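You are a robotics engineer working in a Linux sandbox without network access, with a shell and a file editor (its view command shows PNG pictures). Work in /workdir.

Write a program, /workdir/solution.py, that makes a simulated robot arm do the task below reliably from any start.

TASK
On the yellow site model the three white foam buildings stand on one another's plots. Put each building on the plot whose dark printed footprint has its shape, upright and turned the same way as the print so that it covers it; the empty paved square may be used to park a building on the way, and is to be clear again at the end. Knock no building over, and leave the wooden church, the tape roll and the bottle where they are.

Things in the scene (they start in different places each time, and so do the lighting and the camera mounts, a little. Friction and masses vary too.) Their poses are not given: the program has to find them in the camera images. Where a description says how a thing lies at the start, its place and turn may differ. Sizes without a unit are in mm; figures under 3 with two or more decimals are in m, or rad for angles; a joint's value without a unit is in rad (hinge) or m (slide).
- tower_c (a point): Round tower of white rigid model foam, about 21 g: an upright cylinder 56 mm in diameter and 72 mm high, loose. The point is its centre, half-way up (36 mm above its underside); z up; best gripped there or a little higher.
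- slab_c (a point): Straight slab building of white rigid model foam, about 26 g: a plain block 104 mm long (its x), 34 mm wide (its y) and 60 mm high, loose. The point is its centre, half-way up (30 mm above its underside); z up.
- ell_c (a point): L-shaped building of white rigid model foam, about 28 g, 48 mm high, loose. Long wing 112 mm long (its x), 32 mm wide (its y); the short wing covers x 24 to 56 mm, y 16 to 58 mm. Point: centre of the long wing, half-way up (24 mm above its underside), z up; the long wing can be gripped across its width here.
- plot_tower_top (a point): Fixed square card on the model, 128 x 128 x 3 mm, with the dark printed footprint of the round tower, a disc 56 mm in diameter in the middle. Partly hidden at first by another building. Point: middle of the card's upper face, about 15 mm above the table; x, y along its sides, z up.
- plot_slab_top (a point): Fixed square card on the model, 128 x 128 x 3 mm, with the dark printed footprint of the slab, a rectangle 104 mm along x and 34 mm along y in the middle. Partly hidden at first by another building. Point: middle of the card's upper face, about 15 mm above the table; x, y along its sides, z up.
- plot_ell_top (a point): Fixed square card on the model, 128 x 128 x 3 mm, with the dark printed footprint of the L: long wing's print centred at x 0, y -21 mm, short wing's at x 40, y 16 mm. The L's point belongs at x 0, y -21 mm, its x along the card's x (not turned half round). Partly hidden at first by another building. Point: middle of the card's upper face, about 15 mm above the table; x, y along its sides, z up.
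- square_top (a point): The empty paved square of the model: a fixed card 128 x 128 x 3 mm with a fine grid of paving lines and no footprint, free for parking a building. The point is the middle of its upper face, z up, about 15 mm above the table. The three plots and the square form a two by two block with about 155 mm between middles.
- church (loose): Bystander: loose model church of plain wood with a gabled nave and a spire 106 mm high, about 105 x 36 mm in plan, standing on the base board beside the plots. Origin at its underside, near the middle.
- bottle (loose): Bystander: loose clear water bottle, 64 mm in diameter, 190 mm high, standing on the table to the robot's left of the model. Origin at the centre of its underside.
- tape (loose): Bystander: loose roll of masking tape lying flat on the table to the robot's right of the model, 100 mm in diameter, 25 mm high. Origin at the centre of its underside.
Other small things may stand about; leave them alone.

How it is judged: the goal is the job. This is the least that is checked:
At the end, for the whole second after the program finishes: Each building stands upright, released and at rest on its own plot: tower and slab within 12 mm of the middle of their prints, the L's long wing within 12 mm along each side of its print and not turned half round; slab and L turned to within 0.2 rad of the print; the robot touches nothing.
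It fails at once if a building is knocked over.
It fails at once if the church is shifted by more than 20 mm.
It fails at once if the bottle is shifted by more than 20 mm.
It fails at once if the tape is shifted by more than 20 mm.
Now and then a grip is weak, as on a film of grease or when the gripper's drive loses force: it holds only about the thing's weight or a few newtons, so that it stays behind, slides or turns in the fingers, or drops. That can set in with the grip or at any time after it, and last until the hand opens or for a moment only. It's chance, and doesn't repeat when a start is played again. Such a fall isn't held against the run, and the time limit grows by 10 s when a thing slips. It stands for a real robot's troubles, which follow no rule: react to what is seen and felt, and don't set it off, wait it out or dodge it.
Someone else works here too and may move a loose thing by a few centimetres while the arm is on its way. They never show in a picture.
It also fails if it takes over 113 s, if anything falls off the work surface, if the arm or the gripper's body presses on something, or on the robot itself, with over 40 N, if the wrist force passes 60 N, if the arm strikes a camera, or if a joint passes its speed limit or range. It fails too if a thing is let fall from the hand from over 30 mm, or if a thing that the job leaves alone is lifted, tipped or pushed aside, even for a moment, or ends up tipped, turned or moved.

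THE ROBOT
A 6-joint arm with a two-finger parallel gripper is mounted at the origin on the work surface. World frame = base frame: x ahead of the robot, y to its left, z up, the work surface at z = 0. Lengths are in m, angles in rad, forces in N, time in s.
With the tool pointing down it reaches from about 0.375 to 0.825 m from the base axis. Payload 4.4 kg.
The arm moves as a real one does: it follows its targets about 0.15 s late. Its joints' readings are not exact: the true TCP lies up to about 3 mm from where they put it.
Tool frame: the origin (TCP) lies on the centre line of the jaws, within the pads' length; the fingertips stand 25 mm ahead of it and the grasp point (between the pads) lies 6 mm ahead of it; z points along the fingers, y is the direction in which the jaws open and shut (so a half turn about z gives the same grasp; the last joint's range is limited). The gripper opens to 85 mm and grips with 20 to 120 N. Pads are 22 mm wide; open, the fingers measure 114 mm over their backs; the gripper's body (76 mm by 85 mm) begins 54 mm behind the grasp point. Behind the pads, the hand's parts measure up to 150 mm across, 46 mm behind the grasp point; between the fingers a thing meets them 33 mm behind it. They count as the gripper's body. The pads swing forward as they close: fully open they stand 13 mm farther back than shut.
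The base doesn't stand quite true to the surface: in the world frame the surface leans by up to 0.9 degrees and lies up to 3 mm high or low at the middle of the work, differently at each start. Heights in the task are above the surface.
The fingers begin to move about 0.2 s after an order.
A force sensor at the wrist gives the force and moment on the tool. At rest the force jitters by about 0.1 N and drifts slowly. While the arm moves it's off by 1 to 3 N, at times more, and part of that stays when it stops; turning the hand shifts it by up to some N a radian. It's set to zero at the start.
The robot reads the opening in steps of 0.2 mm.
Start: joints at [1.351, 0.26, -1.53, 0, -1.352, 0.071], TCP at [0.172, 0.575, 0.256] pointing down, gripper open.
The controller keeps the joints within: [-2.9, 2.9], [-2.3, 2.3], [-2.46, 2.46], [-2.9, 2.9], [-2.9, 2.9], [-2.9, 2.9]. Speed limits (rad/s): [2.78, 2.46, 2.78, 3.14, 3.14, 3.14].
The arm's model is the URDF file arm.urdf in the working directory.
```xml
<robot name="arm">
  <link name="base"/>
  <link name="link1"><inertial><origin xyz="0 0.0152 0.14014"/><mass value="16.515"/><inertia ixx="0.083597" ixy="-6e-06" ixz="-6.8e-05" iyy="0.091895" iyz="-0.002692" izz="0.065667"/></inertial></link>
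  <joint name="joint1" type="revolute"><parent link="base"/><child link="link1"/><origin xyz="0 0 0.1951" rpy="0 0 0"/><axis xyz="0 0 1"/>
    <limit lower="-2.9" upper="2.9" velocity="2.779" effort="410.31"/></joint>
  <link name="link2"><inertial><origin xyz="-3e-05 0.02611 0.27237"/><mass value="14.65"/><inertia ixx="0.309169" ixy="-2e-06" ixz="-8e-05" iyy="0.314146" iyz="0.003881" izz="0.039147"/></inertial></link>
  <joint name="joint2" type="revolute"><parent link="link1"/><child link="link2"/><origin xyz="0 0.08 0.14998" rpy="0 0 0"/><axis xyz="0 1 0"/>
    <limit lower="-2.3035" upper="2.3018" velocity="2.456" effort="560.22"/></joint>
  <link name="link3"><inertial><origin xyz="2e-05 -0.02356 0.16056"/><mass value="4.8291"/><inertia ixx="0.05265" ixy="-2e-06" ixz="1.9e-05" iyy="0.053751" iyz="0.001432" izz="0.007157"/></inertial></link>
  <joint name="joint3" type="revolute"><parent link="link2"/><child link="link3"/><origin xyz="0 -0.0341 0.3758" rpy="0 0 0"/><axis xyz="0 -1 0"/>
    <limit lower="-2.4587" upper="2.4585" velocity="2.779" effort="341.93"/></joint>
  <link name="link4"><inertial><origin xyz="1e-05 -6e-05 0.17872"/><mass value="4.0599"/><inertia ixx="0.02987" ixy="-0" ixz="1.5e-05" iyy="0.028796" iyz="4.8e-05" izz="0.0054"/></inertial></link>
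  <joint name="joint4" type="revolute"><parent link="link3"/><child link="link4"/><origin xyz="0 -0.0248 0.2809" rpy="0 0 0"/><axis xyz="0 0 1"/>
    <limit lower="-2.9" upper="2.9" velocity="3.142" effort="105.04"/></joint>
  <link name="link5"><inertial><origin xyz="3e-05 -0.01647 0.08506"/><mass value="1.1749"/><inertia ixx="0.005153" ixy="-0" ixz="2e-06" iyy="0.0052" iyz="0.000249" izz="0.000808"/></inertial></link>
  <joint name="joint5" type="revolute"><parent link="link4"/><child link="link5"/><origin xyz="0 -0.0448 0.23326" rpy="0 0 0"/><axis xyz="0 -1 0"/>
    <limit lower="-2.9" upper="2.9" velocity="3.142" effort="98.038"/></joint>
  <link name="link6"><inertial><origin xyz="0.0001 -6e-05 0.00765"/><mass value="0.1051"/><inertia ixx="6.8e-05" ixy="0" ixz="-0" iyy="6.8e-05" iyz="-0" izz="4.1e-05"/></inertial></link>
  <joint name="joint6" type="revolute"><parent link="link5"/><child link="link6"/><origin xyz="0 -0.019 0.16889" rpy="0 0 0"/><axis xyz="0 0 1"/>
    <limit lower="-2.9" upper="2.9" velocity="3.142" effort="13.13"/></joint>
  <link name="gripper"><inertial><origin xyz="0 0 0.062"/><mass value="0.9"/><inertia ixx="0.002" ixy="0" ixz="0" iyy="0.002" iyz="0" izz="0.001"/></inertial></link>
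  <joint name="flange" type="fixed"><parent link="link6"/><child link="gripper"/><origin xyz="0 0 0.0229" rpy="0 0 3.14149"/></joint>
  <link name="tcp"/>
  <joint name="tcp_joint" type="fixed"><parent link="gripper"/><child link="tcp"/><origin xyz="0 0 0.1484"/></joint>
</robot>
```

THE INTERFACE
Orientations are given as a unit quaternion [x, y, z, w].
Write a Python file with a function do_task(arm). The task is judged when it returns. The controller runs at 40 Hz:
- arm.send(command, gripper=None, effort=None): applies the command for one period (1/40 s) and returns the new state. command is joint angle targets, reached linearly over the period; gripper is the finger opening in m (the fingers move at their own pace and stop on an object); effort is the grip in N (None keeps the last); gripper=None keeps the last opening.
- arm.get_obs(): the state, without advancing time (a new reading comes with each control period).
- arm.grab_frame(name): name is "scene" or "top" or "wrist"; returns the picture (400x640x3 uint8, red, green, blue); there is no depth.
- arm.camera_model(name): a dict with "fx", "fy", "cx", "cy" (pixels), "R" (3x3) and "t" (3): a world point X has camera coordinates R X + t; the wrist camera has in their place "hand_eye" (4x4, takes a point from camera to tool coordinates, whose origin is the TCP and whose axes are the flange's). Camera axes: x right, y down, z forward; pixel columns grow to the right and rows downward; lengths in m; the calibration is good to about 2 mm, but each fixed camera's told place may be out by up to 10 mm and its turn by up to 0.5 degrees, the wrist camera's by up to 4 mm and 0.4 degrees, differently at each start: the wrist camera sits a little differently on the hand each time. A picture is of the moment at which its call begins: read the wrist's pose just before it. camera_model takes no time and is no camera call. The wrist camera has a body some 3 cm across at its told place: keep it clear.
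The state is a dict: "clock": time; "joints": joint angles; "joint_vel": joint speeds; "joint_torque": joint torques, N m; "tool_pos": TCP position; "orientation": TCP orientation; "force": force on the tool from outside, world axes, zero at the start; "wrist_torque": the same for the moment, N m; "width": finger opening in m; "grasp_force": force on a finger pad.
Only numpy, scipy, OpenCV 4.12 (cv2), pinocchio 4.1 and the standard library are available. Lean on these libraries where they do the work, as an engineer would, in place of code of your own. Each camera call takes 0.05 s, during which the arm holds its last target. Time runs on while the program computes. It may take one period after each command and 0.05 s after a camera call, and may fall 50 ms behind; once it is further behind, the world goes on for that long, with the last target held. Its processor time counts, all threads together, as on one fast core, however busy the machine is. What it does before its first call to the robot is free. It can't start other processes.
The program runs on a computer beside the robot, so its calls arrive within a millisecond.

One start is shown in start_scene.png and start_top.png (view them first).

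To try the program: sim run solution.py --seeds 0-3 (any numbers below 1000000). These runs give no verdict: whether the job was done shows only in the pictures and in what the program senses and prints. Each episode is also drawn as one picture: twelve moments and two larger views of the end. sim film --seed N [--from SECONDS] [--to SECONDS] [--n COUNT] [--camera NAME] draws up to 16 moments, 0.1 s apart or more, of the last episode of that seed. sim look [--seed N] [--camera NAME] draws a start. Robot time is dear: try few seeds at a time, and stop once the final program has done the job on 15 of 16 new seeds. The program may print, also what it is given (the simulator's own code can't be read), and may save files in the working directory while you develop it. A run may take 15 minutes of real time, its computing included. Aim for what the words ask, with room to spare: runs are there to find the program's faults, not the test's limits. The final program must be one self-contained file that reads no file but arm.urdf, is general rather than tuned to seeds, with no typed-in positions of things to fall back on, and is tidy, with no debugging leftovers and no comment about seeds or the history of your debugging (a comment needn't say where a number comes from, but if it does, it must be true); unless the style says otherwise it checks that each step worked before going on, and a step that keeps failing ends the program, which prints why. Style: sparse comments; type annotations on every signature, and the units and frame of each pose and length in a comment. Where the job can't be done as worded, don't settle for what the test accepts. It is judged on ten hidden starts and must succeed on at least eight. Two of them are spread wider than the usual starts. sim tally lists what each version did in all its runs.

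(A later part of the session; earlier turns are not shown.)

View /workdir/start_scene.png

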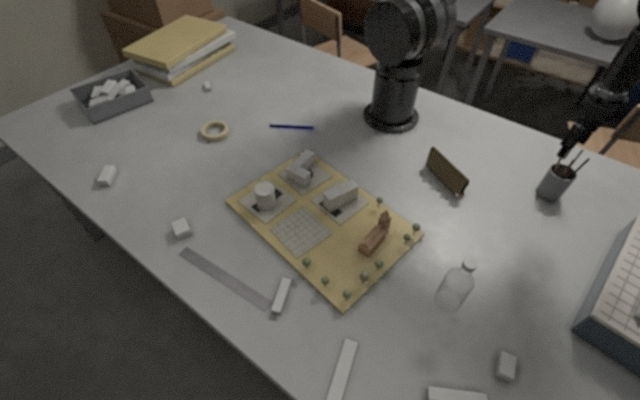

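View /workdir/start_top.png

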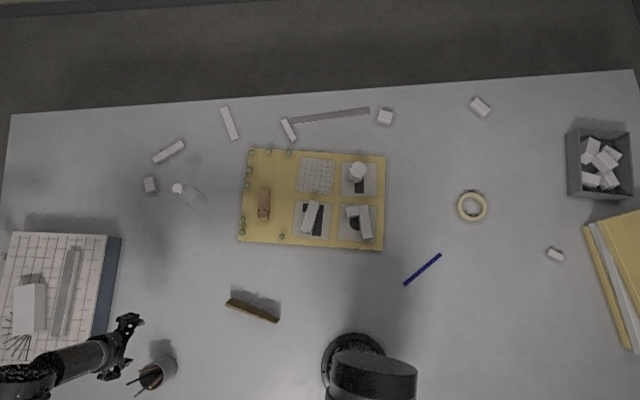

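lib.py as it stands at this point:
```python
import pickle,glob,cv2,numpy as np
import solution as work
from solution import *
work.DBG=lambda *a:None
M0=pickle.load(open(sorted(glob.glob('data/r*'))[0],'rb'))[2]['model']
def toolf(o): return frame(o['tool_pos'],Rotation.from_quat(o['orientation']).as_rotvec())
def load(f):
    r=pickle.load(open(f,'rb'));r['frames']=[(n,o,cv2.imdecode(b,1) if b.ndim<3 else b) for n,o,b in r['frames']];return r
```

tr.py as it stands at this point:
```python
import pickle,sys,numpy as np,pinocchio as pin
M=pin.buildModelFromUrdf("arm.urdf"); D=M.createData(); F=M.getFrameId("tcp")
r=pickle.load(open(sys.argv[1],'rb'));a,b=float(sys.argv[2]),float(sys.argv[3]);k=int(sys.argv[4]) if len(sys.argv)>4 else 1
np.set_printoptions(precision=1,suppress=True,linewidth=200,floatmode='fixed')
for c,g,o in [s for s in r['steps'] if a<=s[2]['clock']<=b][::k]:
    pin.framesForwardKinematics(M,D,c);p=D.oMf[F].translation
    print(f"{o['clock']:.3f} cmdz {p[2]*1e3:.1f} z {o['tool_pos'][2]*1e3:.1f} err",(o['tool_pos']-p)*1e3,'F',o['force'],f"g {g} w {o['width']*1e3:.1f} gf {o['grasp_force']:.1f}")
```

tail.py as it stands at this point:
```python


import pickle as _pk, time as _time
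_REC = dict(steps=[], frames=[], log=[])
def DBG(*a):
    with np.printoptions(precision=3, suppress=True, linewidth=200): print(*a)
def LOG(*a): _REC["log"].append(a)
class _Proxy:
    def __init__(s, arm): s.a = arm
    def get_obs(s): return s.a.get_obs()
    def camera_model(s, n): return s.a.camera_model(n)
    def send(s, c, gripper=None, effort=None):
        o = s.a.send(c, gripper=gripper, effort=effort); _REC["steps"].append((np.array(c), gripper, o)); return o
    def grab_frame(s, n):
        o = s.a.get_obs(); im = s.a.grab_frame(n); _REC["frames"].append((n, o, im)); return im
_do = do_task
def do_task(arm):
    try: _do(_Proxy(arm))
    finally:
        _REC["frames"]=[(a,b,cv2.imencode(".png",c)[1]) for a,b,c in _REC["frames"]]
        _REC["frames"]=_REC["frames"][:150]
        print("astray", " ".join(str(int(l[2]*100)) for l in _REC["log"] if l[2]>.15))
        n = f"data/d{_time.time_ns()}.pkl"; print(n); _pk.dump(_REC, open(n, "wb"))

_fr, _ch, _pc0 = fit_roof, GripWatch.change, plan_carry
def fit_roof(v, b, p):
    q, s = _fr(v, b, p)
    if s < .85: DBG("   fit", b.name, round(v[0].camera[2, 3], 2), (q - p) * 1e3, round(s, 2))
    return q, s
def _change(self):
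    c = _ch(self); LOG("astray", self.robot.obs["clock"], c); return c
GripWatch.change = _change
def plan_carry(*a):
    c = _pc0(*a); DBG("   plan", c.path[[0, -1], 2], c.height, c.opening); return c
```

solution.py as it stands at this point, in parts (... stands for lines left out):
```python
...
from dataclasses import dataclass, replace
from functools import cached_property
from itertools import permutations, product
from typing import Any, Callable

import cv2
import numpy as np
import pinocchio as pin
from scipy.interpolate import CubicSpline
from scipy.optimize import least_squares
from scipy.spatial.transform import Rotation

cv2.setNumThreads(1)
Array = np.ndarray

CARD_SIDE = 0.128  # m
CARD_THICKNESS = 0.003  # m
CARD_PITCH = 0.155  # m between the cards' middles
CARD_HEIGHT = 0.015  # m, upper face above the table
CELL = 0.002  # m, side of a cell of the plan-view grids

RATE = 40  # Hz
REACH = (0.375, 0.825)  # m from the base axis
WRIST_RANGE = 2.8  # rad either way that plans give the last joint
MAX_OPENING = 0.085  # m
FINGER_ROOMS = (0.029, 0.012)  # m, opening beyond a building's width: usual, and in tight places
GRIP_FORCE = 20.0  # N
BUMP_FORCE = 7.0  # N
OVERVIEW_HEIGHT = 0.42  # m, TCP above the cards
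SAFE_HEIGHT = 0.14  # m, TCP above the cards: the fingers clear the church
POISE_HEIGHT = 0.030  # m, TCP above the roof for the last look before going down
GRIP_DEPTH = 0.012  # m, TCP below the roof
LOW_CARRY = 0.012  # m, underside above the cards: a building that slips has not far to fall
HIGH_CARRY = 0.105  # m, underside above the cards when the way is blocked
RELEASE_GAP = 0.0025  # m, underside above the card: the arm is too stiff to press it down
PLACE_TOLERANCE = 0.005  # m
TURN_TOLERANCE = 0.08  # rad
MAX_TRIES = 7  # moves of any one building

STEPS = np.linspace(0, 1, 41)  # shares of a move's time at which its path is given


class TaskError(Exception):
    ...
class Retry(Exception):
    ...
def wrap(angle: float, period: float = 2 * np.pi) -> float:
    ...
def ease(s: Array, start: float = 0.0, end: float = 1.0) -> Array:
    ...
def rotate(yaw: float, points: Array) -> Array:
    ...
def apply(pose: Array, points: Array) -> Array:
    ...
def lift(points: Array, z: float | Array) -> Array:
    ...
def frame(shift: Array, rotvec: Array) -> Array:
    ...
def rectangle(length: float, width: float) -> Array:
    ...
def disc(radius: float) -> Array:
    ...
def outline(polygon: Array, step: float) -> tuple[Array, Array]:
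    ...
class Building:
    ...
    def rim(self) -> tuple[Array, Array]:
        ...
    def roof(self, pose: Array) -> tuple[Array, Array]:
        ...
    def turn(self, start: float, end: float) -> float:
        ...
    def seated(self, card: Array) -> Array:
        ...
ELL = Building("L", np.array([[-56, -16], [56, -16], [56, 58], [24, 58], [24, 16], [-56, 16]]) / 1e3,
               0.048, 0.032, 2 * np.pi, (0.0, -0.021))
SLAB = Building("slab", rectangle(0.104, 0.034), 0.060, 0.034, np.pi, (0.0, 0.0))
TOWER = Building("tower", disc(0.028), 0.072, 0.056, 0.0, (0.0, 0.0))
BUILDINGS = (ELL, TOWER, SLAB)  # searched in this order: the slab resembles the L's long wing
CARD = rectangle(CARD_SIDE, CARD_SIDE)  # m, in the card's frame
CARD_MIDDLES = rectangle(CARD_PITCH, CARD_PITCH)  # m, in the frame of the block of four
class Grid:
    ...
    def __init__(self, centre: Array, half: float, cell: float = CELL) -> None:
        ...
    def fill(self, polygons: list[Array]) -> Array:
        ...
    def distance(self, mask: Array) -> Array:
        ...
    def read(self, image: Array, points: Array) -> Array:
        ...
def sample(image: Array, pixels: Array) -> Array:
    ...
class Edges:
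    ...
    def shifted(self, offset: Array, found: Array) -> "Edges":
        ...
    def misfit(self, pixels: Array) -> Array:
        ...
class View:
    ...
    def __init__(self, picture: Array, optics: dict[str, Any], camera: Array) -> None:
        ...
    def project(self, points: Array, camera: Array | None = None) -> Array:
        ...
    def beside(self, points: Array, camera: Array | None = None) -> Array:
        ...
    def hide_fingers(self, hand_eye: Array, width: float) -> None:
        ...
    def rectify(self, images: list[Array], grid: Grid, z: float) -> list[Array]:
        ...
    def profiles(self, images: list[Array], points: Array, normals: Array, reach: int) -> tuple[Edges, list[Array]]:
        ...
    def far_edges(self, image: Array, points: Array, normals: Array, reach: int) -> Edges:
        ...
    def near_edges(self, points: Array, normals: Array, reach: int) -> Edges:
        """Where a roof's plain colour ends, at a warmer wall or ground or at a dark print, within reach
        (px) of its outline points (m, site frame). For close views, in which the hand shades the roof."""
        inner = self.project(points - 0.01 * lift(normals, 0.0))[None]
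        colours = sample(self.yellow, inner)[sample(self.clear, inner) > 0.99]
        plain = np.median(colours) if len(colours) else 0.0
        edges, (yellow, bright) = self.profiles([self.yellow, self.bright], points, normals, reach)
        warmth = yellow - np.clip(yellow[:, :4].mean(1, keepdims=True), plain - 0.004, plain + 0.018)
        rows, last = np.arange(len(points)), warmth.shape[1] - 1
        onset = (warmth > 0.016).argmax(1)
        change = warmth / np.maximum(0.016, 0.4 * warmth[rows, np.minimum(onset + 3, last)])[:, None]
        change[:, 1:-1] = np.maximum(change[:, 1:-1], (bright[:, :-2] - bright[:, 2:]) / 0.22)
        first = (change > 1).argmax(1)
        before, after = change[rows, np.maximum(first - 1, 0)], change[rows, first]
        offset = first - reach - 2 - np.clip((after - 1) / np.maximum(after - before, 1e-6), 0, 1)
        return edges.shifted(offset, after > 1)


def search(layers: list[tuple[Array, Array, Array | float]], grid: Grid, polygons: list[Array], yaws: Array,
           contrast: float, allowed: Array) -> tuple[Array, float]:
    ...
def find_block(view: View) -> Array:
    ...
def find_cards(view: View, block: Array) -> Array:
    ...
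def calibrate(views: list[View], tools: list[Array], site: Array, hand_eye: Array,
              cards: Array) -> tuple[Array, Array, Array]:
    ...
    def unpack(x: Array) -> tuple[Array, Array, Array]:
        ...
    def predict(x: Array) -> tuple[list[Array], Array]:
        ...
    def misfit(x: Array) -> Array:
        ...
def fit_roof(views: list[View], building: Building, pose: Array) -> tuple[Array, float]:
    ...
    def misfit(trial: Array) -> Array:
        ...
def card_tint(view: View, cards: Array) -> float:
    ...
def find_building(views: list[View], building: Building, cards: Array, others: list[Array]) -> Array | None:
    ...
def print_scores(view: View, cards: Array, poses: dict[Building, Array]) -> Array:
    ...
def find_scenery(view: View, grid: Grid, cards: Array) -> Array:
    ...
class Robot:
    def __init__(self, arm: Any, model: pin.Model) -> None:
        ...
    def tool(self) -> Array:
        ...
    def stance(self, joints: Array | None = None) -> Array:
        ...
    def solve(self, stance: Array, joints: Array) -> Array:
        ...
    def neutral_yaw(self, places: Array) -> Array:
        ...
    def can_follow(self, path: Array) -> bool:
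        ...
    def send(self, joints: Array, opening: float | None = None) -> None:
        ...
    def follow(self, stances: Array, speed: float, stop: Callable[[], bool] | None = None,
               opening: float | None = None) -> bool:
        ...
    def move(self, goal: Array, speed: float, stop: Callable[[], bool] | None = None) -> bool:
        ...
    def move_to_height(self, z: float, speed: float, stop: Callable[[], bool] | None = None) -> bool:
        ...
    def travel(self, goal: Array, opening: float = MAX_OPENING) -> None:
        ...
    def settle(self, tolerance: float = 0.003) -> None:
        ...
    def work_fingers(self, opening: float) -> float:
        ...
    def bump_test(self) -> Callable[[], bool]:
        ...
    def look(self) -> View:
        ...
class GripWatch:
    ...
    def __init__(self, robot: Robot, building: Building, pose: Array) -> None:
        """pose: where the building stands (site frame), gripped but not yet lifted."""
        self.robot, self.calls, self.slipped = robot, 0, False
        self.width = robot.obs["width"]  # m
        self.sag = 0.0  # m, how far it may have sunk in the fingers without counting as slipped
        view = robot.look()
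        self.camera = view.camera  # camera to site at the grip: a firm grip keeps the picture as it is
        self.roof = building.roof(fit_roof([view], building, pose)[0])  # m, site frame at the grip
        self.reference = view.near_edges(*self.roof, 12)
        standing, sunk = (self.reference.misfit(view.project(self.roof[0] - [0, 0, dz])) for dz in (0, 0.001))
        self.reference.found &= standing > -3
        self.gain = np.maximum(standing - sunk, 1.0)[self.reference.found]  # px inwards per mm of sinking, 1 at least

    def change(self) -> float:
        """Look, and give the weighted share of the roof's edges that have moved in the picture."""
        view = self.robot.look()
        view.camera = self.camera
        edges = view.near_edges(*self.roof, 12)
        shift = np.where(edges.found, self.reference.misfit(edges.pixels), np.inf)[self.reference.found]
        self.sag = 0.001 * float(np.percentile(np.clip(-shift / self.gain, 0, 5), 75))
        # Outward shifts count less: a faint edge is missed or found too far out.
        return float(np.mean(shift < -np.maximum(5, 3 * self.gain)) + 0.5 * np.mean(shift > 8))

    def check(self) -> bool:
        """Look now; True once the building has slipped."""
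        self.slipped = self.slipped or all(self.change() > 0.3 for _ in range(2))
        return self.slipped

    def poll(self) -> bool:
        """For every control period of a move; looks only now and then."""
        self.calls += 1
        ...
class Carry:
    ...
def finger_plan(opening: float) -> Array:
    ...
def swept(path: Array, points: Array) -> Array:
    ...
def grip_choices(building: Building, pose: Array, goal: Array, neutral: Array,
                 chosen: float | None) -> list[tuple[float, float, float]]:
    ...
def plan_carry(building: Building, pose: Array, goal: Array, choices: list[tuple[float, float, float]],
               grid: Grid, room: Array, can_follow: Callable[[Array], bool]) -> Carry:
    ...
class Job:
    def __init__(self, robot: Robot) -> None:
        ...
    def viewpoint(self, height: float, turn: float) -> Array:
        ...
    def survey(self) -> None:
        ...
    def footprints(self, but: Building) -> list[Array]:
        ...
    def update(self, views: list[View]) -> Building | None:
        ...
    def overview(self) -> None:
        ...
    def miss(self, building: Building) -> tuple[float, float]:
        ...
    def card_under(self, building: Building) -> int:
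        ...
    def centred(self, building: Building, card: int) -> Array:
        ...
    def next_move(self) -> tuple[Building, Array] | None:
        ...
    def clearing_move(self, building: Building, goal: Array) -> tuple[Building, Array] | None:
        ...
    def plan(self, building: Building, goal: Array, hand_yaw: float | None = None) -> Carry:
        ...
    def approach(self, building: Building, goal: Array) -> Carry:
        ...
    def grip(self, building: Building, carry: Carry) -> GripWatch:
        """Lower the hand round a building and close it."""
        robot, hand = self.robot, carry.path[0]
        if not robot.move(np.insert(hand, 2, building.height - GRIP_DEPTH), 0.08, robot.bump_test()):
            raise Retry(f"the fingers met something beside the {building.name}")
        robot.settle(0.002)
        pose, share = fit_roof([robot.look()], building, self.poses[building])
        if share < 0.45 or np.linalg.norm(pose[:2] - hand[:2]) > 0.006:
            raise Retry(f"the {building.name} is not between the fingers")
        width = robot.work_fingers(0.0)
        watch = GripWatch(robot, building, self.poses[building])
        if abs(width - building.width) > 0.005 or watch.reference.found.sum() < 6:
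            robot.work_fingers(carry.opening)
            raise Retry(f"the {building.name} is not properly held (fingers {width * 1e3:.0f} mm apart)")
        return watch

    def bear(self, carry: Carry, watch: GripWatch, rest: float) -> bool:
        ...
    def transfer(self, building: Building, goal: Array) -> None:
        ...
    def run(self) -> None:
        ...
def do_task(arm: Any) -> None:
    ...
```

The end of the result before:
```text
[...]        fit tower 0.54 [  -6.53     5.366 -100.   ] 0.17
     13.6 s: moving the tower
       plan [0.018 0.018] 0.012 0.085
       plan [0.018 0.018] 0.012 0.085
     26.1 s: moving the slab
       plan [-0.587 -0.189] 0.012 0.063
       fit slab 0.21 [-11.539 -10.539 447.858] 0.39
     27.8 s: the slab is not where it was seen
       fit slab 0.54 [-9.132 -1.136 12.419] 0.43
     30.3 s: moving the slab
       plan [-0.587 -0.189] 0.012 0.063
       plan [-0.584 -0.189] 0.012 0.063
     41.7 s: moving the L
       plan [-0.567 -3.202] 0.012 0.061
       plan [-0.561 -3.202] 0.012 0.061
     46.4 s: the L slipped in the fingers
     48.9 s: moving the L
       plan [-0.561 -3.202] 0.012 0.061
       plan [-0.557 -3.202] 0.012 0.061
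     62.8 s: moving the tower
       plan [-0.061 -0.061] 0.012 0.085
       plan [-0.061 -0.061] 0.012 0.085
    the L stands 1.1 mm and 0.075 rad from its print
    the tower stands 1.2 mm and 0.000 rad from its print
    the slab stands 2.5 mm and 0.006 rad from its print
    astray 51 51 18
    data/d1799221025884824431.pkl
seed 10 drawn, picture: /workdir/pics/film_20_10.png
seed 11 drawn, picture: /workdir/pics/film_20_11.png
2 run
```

```bash
cd /workdir; python3 -c "
from lib import *
F=[x for x in load('data/d1799221025884824431.pkl')['frames'] if 43<x[1]['clock']<49];print([round(x[1]['clock'],2) for x in F])
f=[x[2][...,::-1] for x in F][-5:];f=[f[0],f[1],f[2],f[4]]
cv2.imwrite('m.png',np.vstack([np.hstack(f[:2]),np.hstack(f[2:])]))"; python3 tr.py data/d1799221025884824431.pkl 44 46.5 4
```

View /workdir/m.png

```text
[43.42, 44.5, 45.08, 45.73, 45.77, 48.88]
44.000 cmdz 69.7 z 85.2 err [ 2.2 -1.2 15.6] F [-0.4  0.1  0.1] g None w 61.1 gf 0.0
44.100 cmdz 62.2 z 75.9 err [ 1.5 -0.6 13.7] F [0.1 0.2 0.1] g None w 61.1 gf 0.0
44.200 cmdz 56.2 z 65.1 err [-0.0  0.4  8.9] F [-0.1  0.3 -0.2] g None w 61.1 gf 0.0
44.300 cmdz 52.3 z 56.2 err [-1.2  0.9  3.9] F [-0.5 -0.2  0.5] g None w 61.1 gf 0.0
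44.400 cmdz 50.8 z 51.2 err [-1.3  1.1  0.4] F [-0.4  0.2  0.0] g None w 61.1 gf 0.0
44.500 cmdz 50.6 z 49.9 err [-0.8  0.8 -0.8] F [-0.6  0.0 -0.2] g None w 61.1 gf 0.0
44.650 cmdz 50.6 z 49.9 err [-0.2  0.6 -0.7] F [-0.3  0.2  0.1] g 0.0 w 61.1 gf 0.0
44.750 cmdz 50.6 z 49.9 err [-0.1  0.6 -0.7] F [-0.3  0.2  0.3] g 0.0 w 61.1 gf 0.0
44.850 cmdz 50.6 z 49.9 err [-0.1  0.6 -0.7] F [-0.2  0.1  0.1] g 0.0 w 47.9 gf 0.0
44.950 cmdz 50.6 z 49.9 err [-0.1  0.6 -0.7] F [-0.3  0.2 -0.1] g 0.0 w 32.7 gf 0.0
45.050 cmdz 50.6 z 49.9 err [-0.1  0.6 -0.7] F [0.6 1.1 8.0] g 0.0 w 31.8 gf 21.1
45.200 cmdz 51.1 z 49.9 err [-0.1  0.6 -1.2] F [-0.3 -0.1 -0.2] g None w 31.8 gf 14.4
45.300 cmdz 54.4 z 49.9 err [-0.1  0.6 -4.6] F [-0.4  0.1 -0.3] g None w 32.0 gf 2.2
45.400 cmdz 59.2 z 50.4 err [ 0.2  0.4 -8.8] F [-0.3  0.5 -0.2] g None w 32.0 gf 2.0
45.500 cmdz 61.8 z 53.8 err [ 0.0  0.5 -8.0] F [-0.1  0.2 -0.2] g None w 32.0 gf 1.8
45.600 cmdz 61.9 z 58.8 err [-0.1  0.6 -3.1] F [-0.2  0.0 -0.0] g None w 32.0 gf 1.5
45.700 cmdz 61.9 z 62.2 err [0.4 0.4 0.3] F [-0.3  0.1  0.2] g None w 31.5 gf 27.8
45.900 cmdz 61.9 z 62.8 err [-0.1  0.5  0.8] F [-0.4  0.2 -0.1] g 0.061 w 31.5 gf 27.7
46.000 cmdz 61.9 z 62.8 err [-0.2  0.6  0.8] F [-0.2  0.3 -0.3] g 0.061 w 31.5 gf 27.7
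46.100 cmdz 61.9 z 62.8 err [-0.3  0.6  0.8] F [-0.1  0.2  0.3] g 0.061 w 37.4 gf 0.0
46.200 cmdz 61.9 z 62.8 err [-0.3  0.7  0.8] F [-0.3  0.1  0.0] g 0.061 w 52.2 gf 0.0
46.300 cmdz 61.9 z 62.8 err [-0.4  0.6  0.8] F [-0.3  0.1  0.1] g 0.061 w 60.9 gf 0.0
46.400 cmdz 61.9 z 62.2 err [-0.6  0.7  0.3] F [-0.4  0.1  0.0] g None w 61.1 gf 0.0
46.500 cmdz 63.1 z 61.5 err [-0.9  0.8 -1.6] F [-0.1  0.2 -0.1] g None w 61.1 gf 0.0
```

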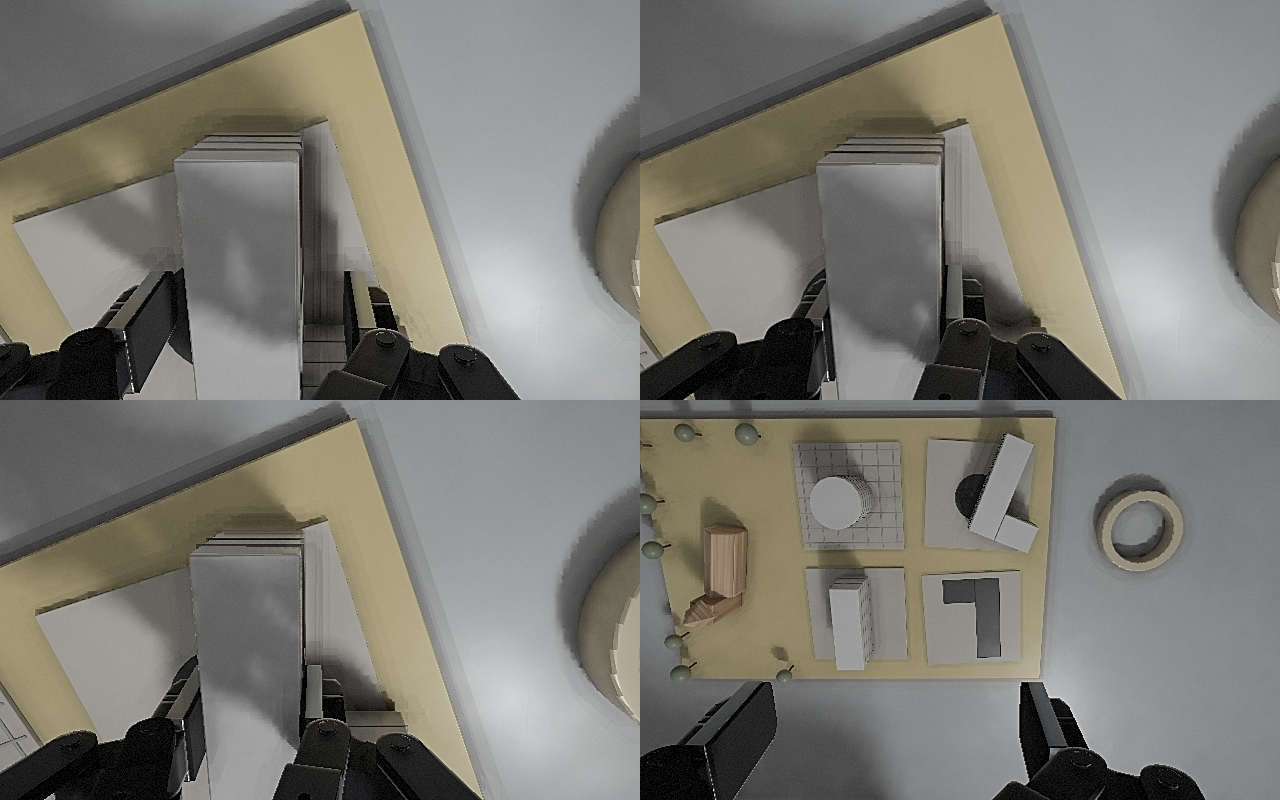

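```bash
cd /workdir; python3 - <<'E'
s=open('solution.py').read()
def between(a,b,new):
    global s
    assert s.count(a)==1 and s.count(b)==1
    i=s.index(a);j=s.index(b,i);s=s[:i]+new+s[j:]
between("        standing, sunk = (","    def poll(",'''        standing, sunk = (self.reference.misfit(view.project(self.roof[0] - [0, 0, dz])) for dz in (0, 0.001))
        self.gain = sunk - standing  # px outwards for each mm that the building sinks
        sound = self.reference.found & (standing > -3)
        # Edges facing the camera move outwards as it sinks, those facing away inwards.
        self.groups = [g for g in (sound & (self.gain > 0.5), sound & (self.gain < -0.5)) if g.sum() >= 4]

    def moved(self) -> bool:
        view = self.robot.look()
        view.camera = self.camera
        edges = view.near_edges(*self.roof, 12)
        # An edge facing the camera has a wall behind it, and is only lost by leaving the window.
        shift = np.where(edges.found, self.reference.misfit(edges.pixels), 14.0 * (self.gain > 0))  # px
        keenest = max(self.groups, key=lambda g: np.abs(self.gain[g]).mean())
        self.sag = 0.001 * float(np.clip(np.median(shift[keenest] / self.gain[keenest]), 0, 5))
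        return any(abs(np.median(shift[g])) > 7 for g in self.groups)

    def check(self) -> bool:
        """Look now; True once the building has slipped."""
        self.slipped = self.slipped or (self.moved() and self.moved())
        return self.slipped

''')
s=s.replace("or watch.reference.found.sum() < 6:","or not watch.groups:").replace("TURN_TOLERANCE = 0.08","TURN_TOLERANCE = 0.06")
open('solution.py','w').write(s)
t=open('tail.py').read()
t=t.replace("GripWatch.change, plan","GripWatch.moved, plan").replace('LOG("astray", self.robot.obs["clock"], c)','LOG("astray", self.robot.obs["clock"], float(c))').replace("GripWatch.change =","GripWatch.moved =")
open('tail.py','w').write(t)
E
cat > t11.py <<'E'
from lib import *
import sys
class R: pass
def replay(f):
    print('=====',f)
    fr=load(f)['frames'];he=M0['hand_eye']
    tools=[toolf(x[1]) for x in fr[1:4]];T=tools[2]@he;ray=T[:3,:3]@[-.09,-.09,1];c=T[:3,3]-ray*(T[2,3]-.015)/ray[2]
    site=frame(c,[0,0,0]);a=np.arctan2(tools[2][1,0],tools[2][0,0])
    vs=[View(x[2],M0,np.linalg.inv(site)@t@he) for x,t in zip(fr[1:4],tools)]
    for v in vs:v.hide_fingers(he,.085)
    site,he,cards=calibrate(vs,tools,site,he,find_cards(vs[2],np.array([0,0,a])))
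    W=None;r=R()
    for n,o,im in fr[3:]:
        tool=np.linalg.inv(site)@toolf(o);v=View(im,M0,tool@he);v.hide_fingers(he,o['width']);r.obs=o;r.look=lambda:v
        if o['grasp_force']>0:
            if W is None:
                B=min(P,key=lambda b:np.linalg.norm(P[b][:2]-tool[:2,3]));W=GripWatch(r,B,P[B]);L=[];continue
            m=W.moved();e=v.near_edges(*W.roof,12);sh=np.where(e.found,W.reference.misfit(e.pixels),14.*(W.gain>0));L.append([np.median(sh[g]) for g in W.groups]+[W.sag*1e3,m]);continue
        if W is not None:
            L=np.array(L,float);print(f'{B.name:6}',[(int(g.sum()),round(float(np.median(W.gain[g])),1)) for g in W.groups],'min',L.min(0).round(1),'max',L.max(0).round(1));W=None
        if tool[2,3]>.3:
            P={}
            for b in BUILDINGS:P[b]=find_building([v],b,cards,[apply(p,x.polygon) for x,p in P.items()])
for f in sys.argv[1:]:replay(f)
E
OPENBLAS_NUM_THREADS=1 python3 t11.py data/d*
```

```text
===== data/d1799220026826571739.pkl
L      [(30, 0.7), (19, -1.6)] min [-0.  -1.2  0.   0. ] max [0.4 0.2 0.5 0. ]
tower  [(22, 1.4)] min [-0.3  0.   0. ] max [0.7 0.4 0. ]
slab   [(14, 0.8), (5, -1.3)] min [-0.4 -1.   0.   0. ] max [0.1 0.5 0.7 0. ]
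L      [(30, 0.7), (20, -1.6)] min [-0.3 -0.5  0.   0. ] max [0.1 0.  0.2 0. ]
===== data/d1799220037024490192.pkl
slab   [(14, 0.9), (9, -1.4)] min [-0.7 -0.2  0.   0. ] max [7.9 0.3 0.1 1. ]
L      [(13, 0.8), (11, -1.3)] min [-2.7 -1.3  0.   0. ] max [0.4 0.5 1.  0. ]
L      [(30, 0.8), (19, -1.6)] min [ 1.9 -4.8  2.9  0. ] max [ 1.9 -4.7  2.9  0. ]
L      [(29, 0.8), (19, -1.6)] min [-0.  -0.4  0.   0. ] max [ 0.3 -0.1  0.2  0. ]
tower  [(22, 1.5)] min [0. 0. 0.] max [1.1 0.7 0. ]
slab   [(14, 0.9), (9, -1.3)] min [ 0.1 -0.6  0.   0. ] max [0.4 0.2 0.4 0. ]
===== data/d1799220042873702973.pkl
slab   [(14, 1.0), (9, -1.5)] min [-0.3 -1.4  0.   0. ] max [2.1 0.1 0.9 0. ]
L      [(29, 0.9), (13, -1.7)] min [-0.6 -0.4  0.   0. ] max [0.5 0.1 0.2 0. ]
L      [(29, 0.8), (13, -1.7)] min [-0.9 -0.   0.   0. ] max [0.5 1.5 0.  0. ]
L      [(29, 0.8), (13, -1.7)] min [0. 0. 0. 0.] max [0.4 1.3 0.  0. ]
tower  [(20, 1.5)] min [-1.2  0.   0. ] max [0.7 0.5 0. ]
slab   [(14, 1.0), (9, -1.4)] min [-0.6 -0.9  0.   0. ] max [0.1 1.2 0.6 0. ]
===== data/d1799220494562083280.pkl
L      [(30, 0.8), (20, -1.7)] min [ 0.1 -0.6  0.   0. ] max [1.  0.  0.4 0. ]
tower  [(22, 1.5)] min [-0.2  0.   0. ] max [0.1 0.1 0. ]
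slab   [(14, 0.9), (9, -1.3)] min [-0.3 -0.2  0.   0. ] max [-0.1  0.7  0.2  0. ]
L      [(30, 0.8), (20, -1.7)] min [ 0.1 -1.1  0.   0. ] max [0.7 0.1 0.6 0. ]
===== data/d1799220495396999160.pkl
L      [(29, 0.8), (16, -1.7)] min [-0.2 -0.3  0.   0. ] max [0.6 0.6 0.2 0. ]
tower  [(21, 1.5)] min [-1.8  0.   0. ] max [8.5 5.  1. ]
slab   [(14, 0.9), (9, -1.4)] min [-0.9 -0.7  0.   0. ] max [0.2 1.4 0.5 0. ]
L      [(29, 0.8), (16, -1.7)] min [-0.2 -0.2  0.   0. ] max [6.4 0.1 0.1 0. ]
===== data/d1799220508524544568.pkl
slab   [(14, 1.0), (9, -1.4)] min [-1.  -0.4  0.   0. ] max [2.3 0.1 0.3 0. ]
L      [(29, 0.8), (16, -1.7)] min [ 0.  -0.3  0.   0. ] max [1.  0.4 0.2 0. ]
tower  [(22, 1.6)] min [0.1 0.1 0. ] max [1.  0.7 0. ]
slab   [(14, 0.9), (9, -1.4)] min [-0.3 -0.3  0.   0. ] max [0.4 0.2 0.2 0. ]
===== data/d1799220510481462801.pkl
slab   [(14, 0.9), (9, -1.3)] min [-0.6 -0.6  0.   0. ] max [1.1 1.  0.5 0. ]
L      [(30, 0.8), (21, -1.6)] min [-0.  -0.3  0.   0. ] max [0.3 0.3 0.1 0. ]
tower  [(22, 1.5)] min [-0.5  0.   0. ] max [0.1 0.  0. ]
slab   [(14, 0.9), (9, -1.3)] min [-0.2 -1.3  0.   0. ] max [0.  0.1 1.  0. ]
===== data/d1799220998673142413.pkl
slab   [(14, 1.0), (9, -1.4)] min [-0.5  0.   0.   0. ] max [-0.   1.6  0.   0. ]
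L      [(29, 0.9), (13, -1.7)] min [-0.1 -1.4  0.   0. ] max [0.3 0.  0.8 0. ]
tower  [(22, 1.6)] min [0. 0. 0.] max [1.3 0.9 0. ]
slab   [(14, 1.0), (9, -1.5)] min [-0.  -2.2  0.5  0. ] max [ 0.5 -0.7  1.5  0. ]
===== data/d1799221025884824431.pkl
tower  [(22, 1.6)] min [0.1 0.1 0. ] max [0.9 0.6 0. ]
slab   [(14, 1.0), (9, -1.3)] min [-0.1 -0.4  0.   0. ] max [1.8 0.6 0.3 0. ]
L      [(13, 0.9), (10, -1.3)] min [  9.1 -11.7   5.    1. ] max [  9.4 -11.6   5.    1. ]
L      [(13, 0.9), (10, -1.3)] min [-0.1 -0.9  0.   0. ] max [11.9  0.2  0.7  1. ]
tower  [(20, 1.6)] min [-0.2  0.   0. ] max [0.6 0.4 0. ]
```

```bash
cd /workdir; python3 - <<'E'
t=open('t11.py').read()
t=t.replace("W=GripWatch(r,B,P[B]);L=[];","W=GripWatch(r,B,P[B]);L=[];v0=v;shown=0;")
t=t.replace("+[W.sag*1e3,m]);continue","""+[W.sag*1e3,m])
            if L[-1][0]>6 and shown<1:
                shown+=1;g=W.groups[0];print('>>',B.name,round(o['clock'],1),L[-1][0])
                for q in (v0,v):
                    _,(y,b)=q.profiles([q.yellow,q.bright],*W.roof,14);print('  y',(np.median(y[g],0)*1e3).round().astype(int));print('  b',((np.median(b[g],0)-np.median(b[g][:,8]))*1e2).round().astype(int))
                IM.append(np.hstack([im0[100:320,100:400,::-1],im[100:320,100:400,::-1]]))
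            continue""").replace("L=[];v0=v;","L=[];im0=im;v0=v;").replace("class R","IM=[];np.set_printoptions(linewidth=250)\nclass R")
t+="\nIM+=[IM[0]*0]*2;cv2.imwrite('m.png',np.vstack([np.hstack(IM[i:i+2]) for i in range(0,len(IM)-2,2)]))"
open('t12.py','w').write(t)
E
OPENBLAS_NUM_THREADS=1 python3 t12.py data/d1799220037* data/d1799220495* data/d1799221025* | grep -A4 ">>"
```

View /workdir/m.png

```text
>> slab 13.0 7.891008635982878
  y [ 0  0  0  0  0  0  0  0  0  0  0  0  1  3  5 10 16 23 27 28 27 27 27 28 28 29 31 32 30 28 29 30 31]
  b [ -1  -1  -1  -1  -1  -1  -1   0   0   0   1   1   3   5   7   7   5   1  -1  -1  -1  -1  -1   0  -1  -7 -15 -17  -9  -2  -1  -1  -1]
  y [ 0  0  0  0  0  0  0  0  0  0  0  0  1  2  5  7  8  9  9 10 10 10 11 12 17 24 29 30 29 28 27 28 28]
  b [ -1  -1  -1  -1  -1  -1   0   0   0   0   1   1   3   5   7   7   4  -1  -6  -8  -7  -7  -7  -6  -6 -10 -17 -19 -12  -8  -8  -8  -8]
--
>> tower 24.3 8.541331022977822
  y [-4 -4 -4 -4 -4 -4 -4 -4 -4 -4 -3 -2  0  3  6  9 12 15 18 20 20 21 21 22 21 22 22 24 26 28 28 27 29]
  b [ -1  -1  -1  -1  -1   0   0   0   0   0   0   0   3   6   9   7   0  -1   0   0   1   1  -1  -1  -1  -2  -1  -4  -8  -9 -12 -19 -17]
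  y [-4 -4 -4 -4 -4 -4 -4 -4 -3 -3 -3 -2 -1  2  5  7  9 10 11 11 10 10 10  9 11 12 12 13 15 20 21 21 20]
  b [ -1  -1  -1  -1  -1  -1  -1   0   0   0   0   1   3   7   9   7   2  -1  -1  -1   0   0   0  -1  -1  -1  -1  -4  -7 -11 -12 -18 -16]
--
>> L 44.8 6.401398092508325
  y [-4 -4 -4 -4 -4 -4 -4 -4 -4 -4 -4 -3 -2  0  4 10 20 32 42 48 53 55 56 54 53 53 50 43 42 41 40 39 40]
  b [ -1  -1  -1  -1  -1  -1  -1   0   0   0   1   2   3   5   6   4   3   1  -1  -1  -1  -1   0  -1  -8 -21 -21 -12  -3   2   2  -3 -15]
  y [-4 -4 -4 -4 -4 -4 -4 -4 -4 -4 -4 -4 -3 -2 -2  0  2  4  7  9 10 11 11 12 13 17 19 19 19 18 18 18 19]
  b [ -1  -1  -1  -1  -1  -1  -1   0   0   0   0   1   2   4   4   3   1  -3  -6  -7  -7  -6  -6  -6 -12 -22 -23 -17 -11  -8  -6  -9 -20]
--
>> L 45.7 9.079578936100006
  y [  3   4   4   4   4   3   3   3   3   3   2   2   3   4   5   9  16  26  37  49  60  68  71  74  69  64  58  73  98 108 101  90  95]
  b [ -5  -5  -4  -4  -3  -2  -2  -1   0   1   2   3   5   7   8   1 -12 -20 -21 -23 -23 -24 -23 -23 -22 -24 -33 -52 -84 -78 -47 -26 -23]
  y [ 8  8  8  8  8  8  8  8  7  7  7  7  8  8  7  6  6  6  5  5  5  5  6  9 12 19 28 40 53 64 71 67 63]
  b [-4 -4 -4 -4 -3 -2 -2 -1  0  1  1  2  3  4  5  5  6  7  7  9 10 12 14 15 10  0 -2  0 -2 -2 -3 -4 -5]
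--
>> L 56.1 11.851853996515263
  y [ 4  4  3  3  3  3  3  3  3  2  2  2  3  3  5  9 16 24 36 50 64 72 76 77 74 70 61 67 89 96 89 83 87]
  b [ -5  -4  -3  -3  -2  -1  -1  -1   0   1   2   3   4   7   8   1 -14 -22 -19 -22 -23 -23 -22 -22 -21 -21 -24 -39 -67 -72 -45 -24 -18]
  y [-2 -2 -2 -2 -2 -2 -2 -2 -2 -2 -2 -2 -2 -2 -2 -1  1  3  6  9 12 13 12 11  9  8  9 11 13 15 14 12 10]
  b [ -1  -1   0   0   0   0   0   0   0   0   1   1   1   1   2   5   6   8   7   5   2   2   3   3   4   5   4  -5 -19 -20 -11  -1   0]
```

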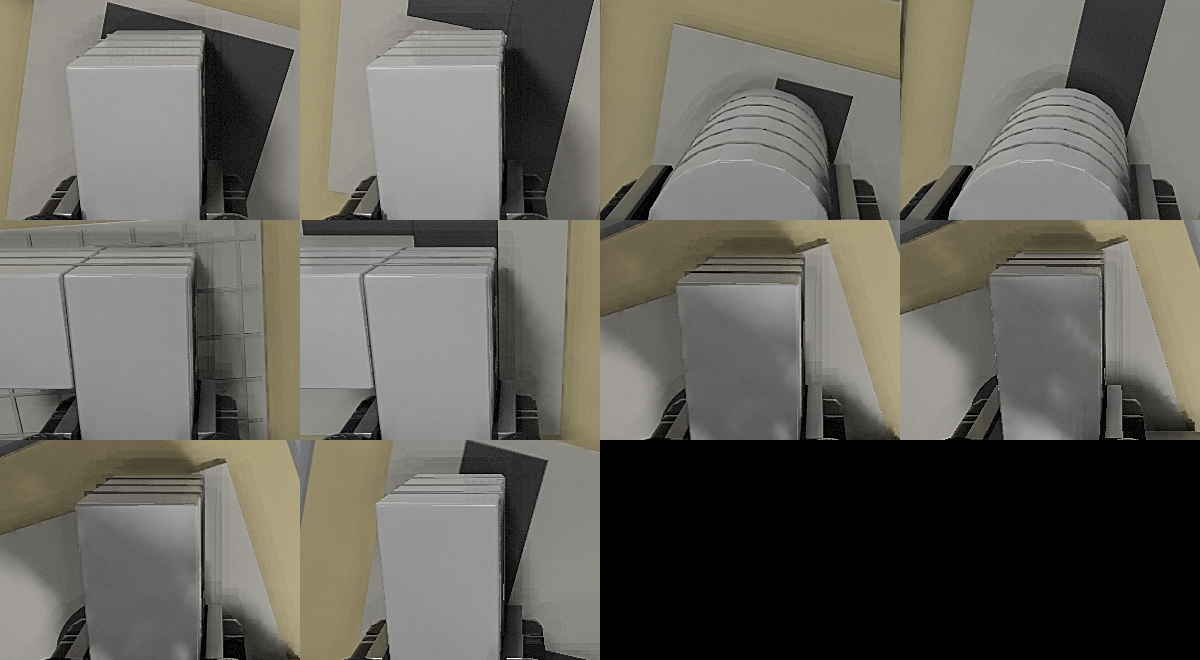

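```bash
cd /workdir; cp solution.py bak2.py; python3 - <<'E'
s=open('solution.py').read()
def between(a,b,new):
    global s
    assert s.count(a)==1 and s.count(b)==1
    i=s.index(a);j=s.index(b,i);s=s[:i]+new+s[j:]
between("        warmth = yellow - np.clip(","        change[:, 1:-1] =",'''        yellow = median_filter(yellow, (7, 1), mode="wrap")
        start = np.clip(yellow[:, :3].mean(1, keepdims=True), plain - 0.02, plain + 0.02)
        rise = yellow - np.hstack([np.repeat(start, 6, 1), yellow[:, :-6]])
        rows, last = np.arange(len(points)), rise.shape[1] - 1
        onset = (rise > FAINTEST_STEP).argmax(1)
        change = rise / np.maximum(FAINTEST_STEP, 0.4 * rise[rows, np.minimum(onset + 4, last)])[:, None]
''')
s=s.replace("from scipy.optimize","from scipy.ndimage import median_filter\nfrom scipy.optimize")
s=s.replace("plan-view grids\n","plan-view grids\nFAINTEST_STEP = 0.008  # rise in yellowness from a roof to a wall\n",1)
open('solution.py','w').write(s)
E
OPENBLAS_NUM_THREADS=1 python3 t11.py data/d* > a.txt & OPENBLAS_NUM_THREADS=1 python3 t7.py data/d17992200* data/d17992204* data/d17992205* | grep shifted > b.txt; wait; cat a.txt b.txt
```

```text
===== data/d1799220026826571739.pkl
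L      [(30, 0.7), (18, -1.6)] min [ 0. -1.  0.  0.] max [0.5 0.  0.6 0. ]
tower  [(22, 1.4)] min [0. 0. 0.] max [0.5 0.4 0. ]
slab   [(14, 0.8), (6, -1.3)] min [-0.9 -0.8  0.   0. ] max [0.3 0.4 0.6 0. ]
L      [(30, 0.7), (20, -1.6)] min [-0.5 -0.4  0.   0. ] max [0.1 0.1 0.2 0. ]
===== data/d1799220037024490192.pkl
slab   [(14, 0.9), (9, -1.4)] min [-0.7 -0.2  0.   0. ] max [0.8 0.2 0.2 0. ]
L      [(13, 0.8), (11, -1.3)] min [-1.5 -1.4  0.   0. ] max [0.7 0.3 1.1 0. ]
L      [(30, 0.8), (19, -1.7)] min [ 1.6 -5.   2.8  0. ] max [ 1.6 -5.   2.9  0. ]
L      [(30, 0.8), (19, -1.7)] min [ 0.  -0.1  0.   0. ] max [ 0.6 -0.1  0.1  0. ]
tower  [(21, 1.5)] min [-0.1  0.   0. ] max [0.4 0.2 0. ]
slab   [(14, 0.9), (9, -1.3)] min [ 0.3 -0.3  0.   0. ] max [0.7 0.  0.2 0. ]
===== data/d1799220042873702973.pkl
slab   [(14, 1.0), (9, -1.5)] min [-0.4 -1.3  0.   0. ] max [1.6 0.1 0.9 0. ]
L      [(29, 0.9), (13, -1.7)] min [-0.5 -0.3  0.   0. ] max [0.1 0.4 0.2 0. ]
L      [(29, 0.8), (13, -1.7)] min [-0.6 -0.2  0.   0. ] max [0.1 1.3 0.1 0. ]
L      [(29, 0.8), (13, -1.7)] min [ 0.1 -0.1  0.   0. ] max [0.5 0.  0.  0. ]
tower  [(22, 1.6)] min [-0.2  0.   0. ] max [0.5 0.3 0. ]
slab   [(14, 1.0), (9, -1.4)] min [-0.1 -1.   0.   0. ] max [0.1 0.5 0.7 0. ]
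===== data/d1799220494562083280.pkl
L      [(30, 0.8), (20, -1.7)] min [ 0.1 -0.7  0.   0. ] max [0.8 0.2 0.3 0. ]
tower  [(22, 1.5)] min [-0.2  0.   0. ] max [0.1 0.1 0. ]
slab   [(14, 0.9), (9, -1.2)] min [-0.4 -0.2  0.   0. ] max [0.1 1.2 0.2 0. ]
L      [(30, 0.8), (20, -1.7)] min [ 0.1 -0.9  0.1  0. ] max [ 0.6 -0.2  0.5  0. ]
===== data/d1799220495396999160.pkl
L      [(29, 0.8), (16, -1.7)] min [ 0.  -0.1  0.   0. ] max [0.5 0.7 0.1 0. ]
tower  [(22, 1.5)] min [-0.5  0.   0. ] max [1.5 0.9 0. ]
slab   [(14, 1.0), (9, -1.4)] min [-0.2 -0.6  0.   0. ] max [0.1 1.6 0.4 0. ]
L      [(29, 0.8), (15, -1.7)] min [-0.2 -0.1  0.   0. ] max [1.4 0.1 0.1 0. ]
===== data/d1799220508524544568.pkl
slab   [(14, 1.0), (9, -1.4)] min [-1.2 -0.5  0.   0. ] max [0.1 0.2 0.3 0. ]
L      [(29, 0.8), (15, -1.7)] min [-0.  -0.5  0.   0. ] max [0.9 0.3 0.3 0. ]
tower  [(22, 1.6)] min [0.1 0.1 0. ] max [0.6 0.3 0. ]
slab   [(14, 0.9), (9, -1.4)] min [-0.3 -0.2  0.   0. ] max [0.4 0.5 0.2 0. ]
===== data/d1799220510481462801.pkl
slab   [(14, 0.9), (9, -1.3)] min [-0.6 -1.   0.   0. ] max [0.8 0.8 0.8 0. ]
L      [(30, 0.8), (21, -1.6)] min [-0.1 -0.3  0.   0. ] max [0.3 0.1 0.1 0. ]
tower  [(22, 1.5)] min [-0.8  0.   0. ] max [0.1 0.1 0. ]
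slab   [(14, 0.9), (9, -1.3)] min [-0.3 -0.4  0.   0. ] max [0.1 0.1 0.3 0. ]
===== data/d1799220998673142413.pkl
slab   [(14, 1.0), (9, -1.4)] min [ 0.  -0.1  0.   0. ] max [0.3 1.4 0.  0. ]
L      [(29, 0.9), (13, -1.8)] min [ 0.  -1.5  0.   0. ] max [0.2 0.  0.9 0. ]
tower  [(22, 1.6)] min [-0.  0.  0.] max [0.8 0.5 0. ]
slab   [(14, 1.0), (9, -1.4)] min [-0.  -0.4  0.   0. ] max [0.3 0.9 0.3 0. ]
===== data/d1799221025884824431.pkl
tower  [(22, 1.6)] min [0.2 0.1 0. ] max [0.5 0.3 0. ]
slab   [(14, 1.0), (9, -1.3)] min [-0.  -0.1  0.   0. ] max [1.9 0.9 0.  0. ]
L      [(13, 0.9), (10, -1.3)] min [  9.  -12.2   5.    1. ] max [  9.1 -11.5   5.    1. ]
L      [(13, 0.9), (10, -1.3)] min [-0.3 -0.9  0.   0. ] max [2.9 0.4 0.7 0. ]
tower  [(22, 1.6)] min [-0.3  0.   0. ] max [0.3 0.2 0. ]
    L [ -0.9   0.6 -14. ] 0.94 | shifted: [-1, -1, -1, -1]
    L [ 0.4  0.2 16.4] 0.95 | shifted: [-1, 0.0, -1, -1]
    tower [-0.9 -0.   0. ] 1.0 | shifted: [-1, -1, -1, -1]
    tower [-0.8 -0.1 -0. ] 1.0 | shifted: [-1, -1, -1, -1]
    tower [ 0.7 -0.2  0. ] 1.0 | shifted: [-1, -1, 0.0, -1]
    slab [-0.6 -0.7  1.2] 0.97 | shifted: [-1, 0.0, 0.0, -1]
    slab [ -0.    0.  -13.4] 1.0 | shifted: [-1, 0.0, 0.0, -1]
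    L [ -0.2  -0.7 -11.5] 1.0 | shifted: [-1, -1, -1, -1]
    L [0.3 0.8 9. ] 1.0 | shifted: [-1, 0.0, 0.0, -1]
    slab [-0.6  0.6 -0.9] 1.0 | shifted: [-1, -1, -1, -1]
    slab [  0.    0.8 -14.3] 1.0 | shifted: [-1, -1, 0.0, 0.0]
    L [-0.9 -1.2 -9.3] 1.0 | shifted: [-1, -1, 0.08, 0.31]
    L [  0.2   1.1 -21.3] 1.0 | shifted: [-1, -1, 0.0, 0.0]
    L [ -0.7   0.5 -15.2] 1.0 | shifted: [-1, -1, -1, -1]
    L [-0.1  0.7  4. ] 1.0 | shifted: [-1, -1, 0.0, 0.0]
    L [ -0.7   0.5 -13.6] 1.0 | shifted: [-1, -1, -1, -1]
    L [-0.2  0.9  2. ] 1.0 | shifted: [-1, -1, 0.0, 0.0]
    tower [-0.6 -0.8  0. ] 1.0 | shifted: [0.05, -1, -1, -1]
    tower [ 0.3  0.  -0. ] 1.0 | shifted: [0.17, -1, 0.0, -1]
    slab [-1.6  0.4 -0.6] 1.0 | shifted: [-1, 0.31, 0.07, 0.0]
    slab [  0.4   0.5 -11. ] 1.0 | shifted: [-1, -1, 0.0, 0.0]
    slab [-0.5  0.5  2.9] 1.0 | shifted: [-1, -1, -1, -1]
    slab [-0.1  0.5 -7.8] 1.0 | shifted: [-1, -1, 0.0, 0.0]
    L [-1.9 -0.1 -8.4] 1.0 | shifted: [-1, -1, -1, -1]
    L [ 0.  -0.8  3.8] 1.0 | shifted: [0.0, 0.0, -1, -1]
    L [-1.6 -0.5 -7.4] 1.0 | shifted: [-1, -1, -1, -1]
    L [ 1.2  0.3 -2.1] 1.0 | shifted: [-1, 0.0, 0.0, -1]
    L [-0.8 -0.3 -6.5] 1.0 | shifted: [-1, -1, -1, -1]
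    L [0.3 0.5 2.6] 1.0 | shifted: [-1, 0.0, 0.0, -1]
    tower [ 0.5 -1.2  0. ] 1.0 | shifted: [0.08, -1, -1, -1]
    tower [ 1.  -0.2 -0. ] 1.0 | shifted: [-1, -1, 0.0, -1]
    tower [ 0.5 -1.1  0. ] 1.0 | shifted: [-1, -1, -1, -1]
    tower [ 0.9 -0.2 -0. ] 1.0 | shifted: [-1, -1, 0.0, -1]
    tower [ 0.6 -1.1  0. ] 1.0 | shifted: [0.09, -1, -1, -1]
    tower [ 1.  -0.2 -0. ] 1.0 | shifted: [-1, -1, 0.0, -1]
    slab [ 0.2  0.3 -1.2] 1.0 | shifted: [-1, 0.26, -1, -1]
    slab [  0.5   0.8 -16.2] 1.0 | shifted: [-1, -1, 0.0, -1]
    L [-0.4  0.3 -7.4] 1.0 | shifted: [-1, -1, -1, -1]
    L [-0.3  0.7 -0.1] 1.0 | shifted: [-1, -1, 0.0, 0.0]
    tower [0.7 0.5 0. ] 1.0 | shifted: [0.05, -1, -1, -1]
    tower [ 0.1 -0.   0. ] 1.0 | shifted: [-1, -1, 0.0, -1]
    slab [-1.  -0.4 -4.2] 1.0 | shifted: [-1, 0.35, 0.0, 0.37]
    slab [  1.    0.4 -16.8] 1.0 | shifted: [-1, -1, 0.0, 0.35]
    L [-0.8 -0.7 -9.2] 1.0 | shifted: [-1, -1, -1, -1]
    L [0.4 0.1 7.6] 1.0 | shifted: [-1, 0.0, 0.0, -1]
    L [-2.9 -1.  -2.3] 1.0 | shifted: [-1, -1, -1, -1]
    L [ 0.7 -0.5  0.3] 0.97 | shifted: [0.0, 0.0, -1, -1]
    tower [0.9 0.2 0. ] 1.0 | shifted: [0.08, -1, -1, -1]
    tower [ 0.6 -0.   0. ] 1.0 | shifted: [0.11, -1, 0.0, -1]
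    slab [0.6 0.9 1.7] 1.0 | shifted: [-1, 0.36, 0.0, 0.36]
    slab [  0.1   0.7 -18.2] 1.0 | shifted: [-1, -1, 0.0, 0.32]
    L [-0.4  1.6 -9.2] 1.0 | shifted: [-1, -1, -1, -1]
    L [ 0.   0.6 -3.2] 1.0 | shifted: [-1, 0.0, 0.0, -1]
    slab [-0.8  0.8 -7.3] 1.0 | shifted: [-1, -1, 0.0, -1]
    slab [ -0.    0.6 -10.4] 1.0 | shifted: [-1, -1, 0.0, -1]
    L [ 0.2 -0.8 -9.5] 1.0 | shifted: [-1, -1, 0.19, -1]
    L [ 0.2  1.1 -5.1] 1.0 | shifted: [-1, 0.0, 0.0, -1]
    tower [ 0.3 -0.6 -0. ] 1.0 | shifted: [-1, -1, -1, -1]
    tower [ 0.2 -0.   0. ] 1.0 | shifted: [-1, -1, 0.0, -1]
    slab [-1.1  0.1 -1.9] 1.0 | shifted: [-1, 0.35, 0.07, -1]
    slab [  0.3   0.9 -11.9] 1.0 | shifted: [-1, -1, 0.0, 0.33]
    slab [-1.3  0.  -0.9] 1.0 | shifted: [-1, -1, -1, -1]
    slab [ 0.4 -0.4 -4.1] 1.0 | shifted: [-1, 0.0, 0.0, -1]
    L [ -0.7   0.3 -11.4] 1.0 | shifted: [-1, -1, -1, -1]
    L [-0.4  0.9  7.8] 1.0 | shifted: [-1, -1, 0.0, 0.0]
    tower [-0.8 -0.1  0. ] 0.77 | shifted: [-1, -1, -1, -1]
    tower [0.2 0.  0. ] 1.0 | shifted: [-1, -1, 0.0, -1]
    slab [-0.9 -0.9 -2.2] 1.0 | shifted: [-1, 0.37, 0.0, -1]
    slab [-0.   0.2 -3.7] 1.0 | shifted: [-1, -1, 0.0, -1]
```

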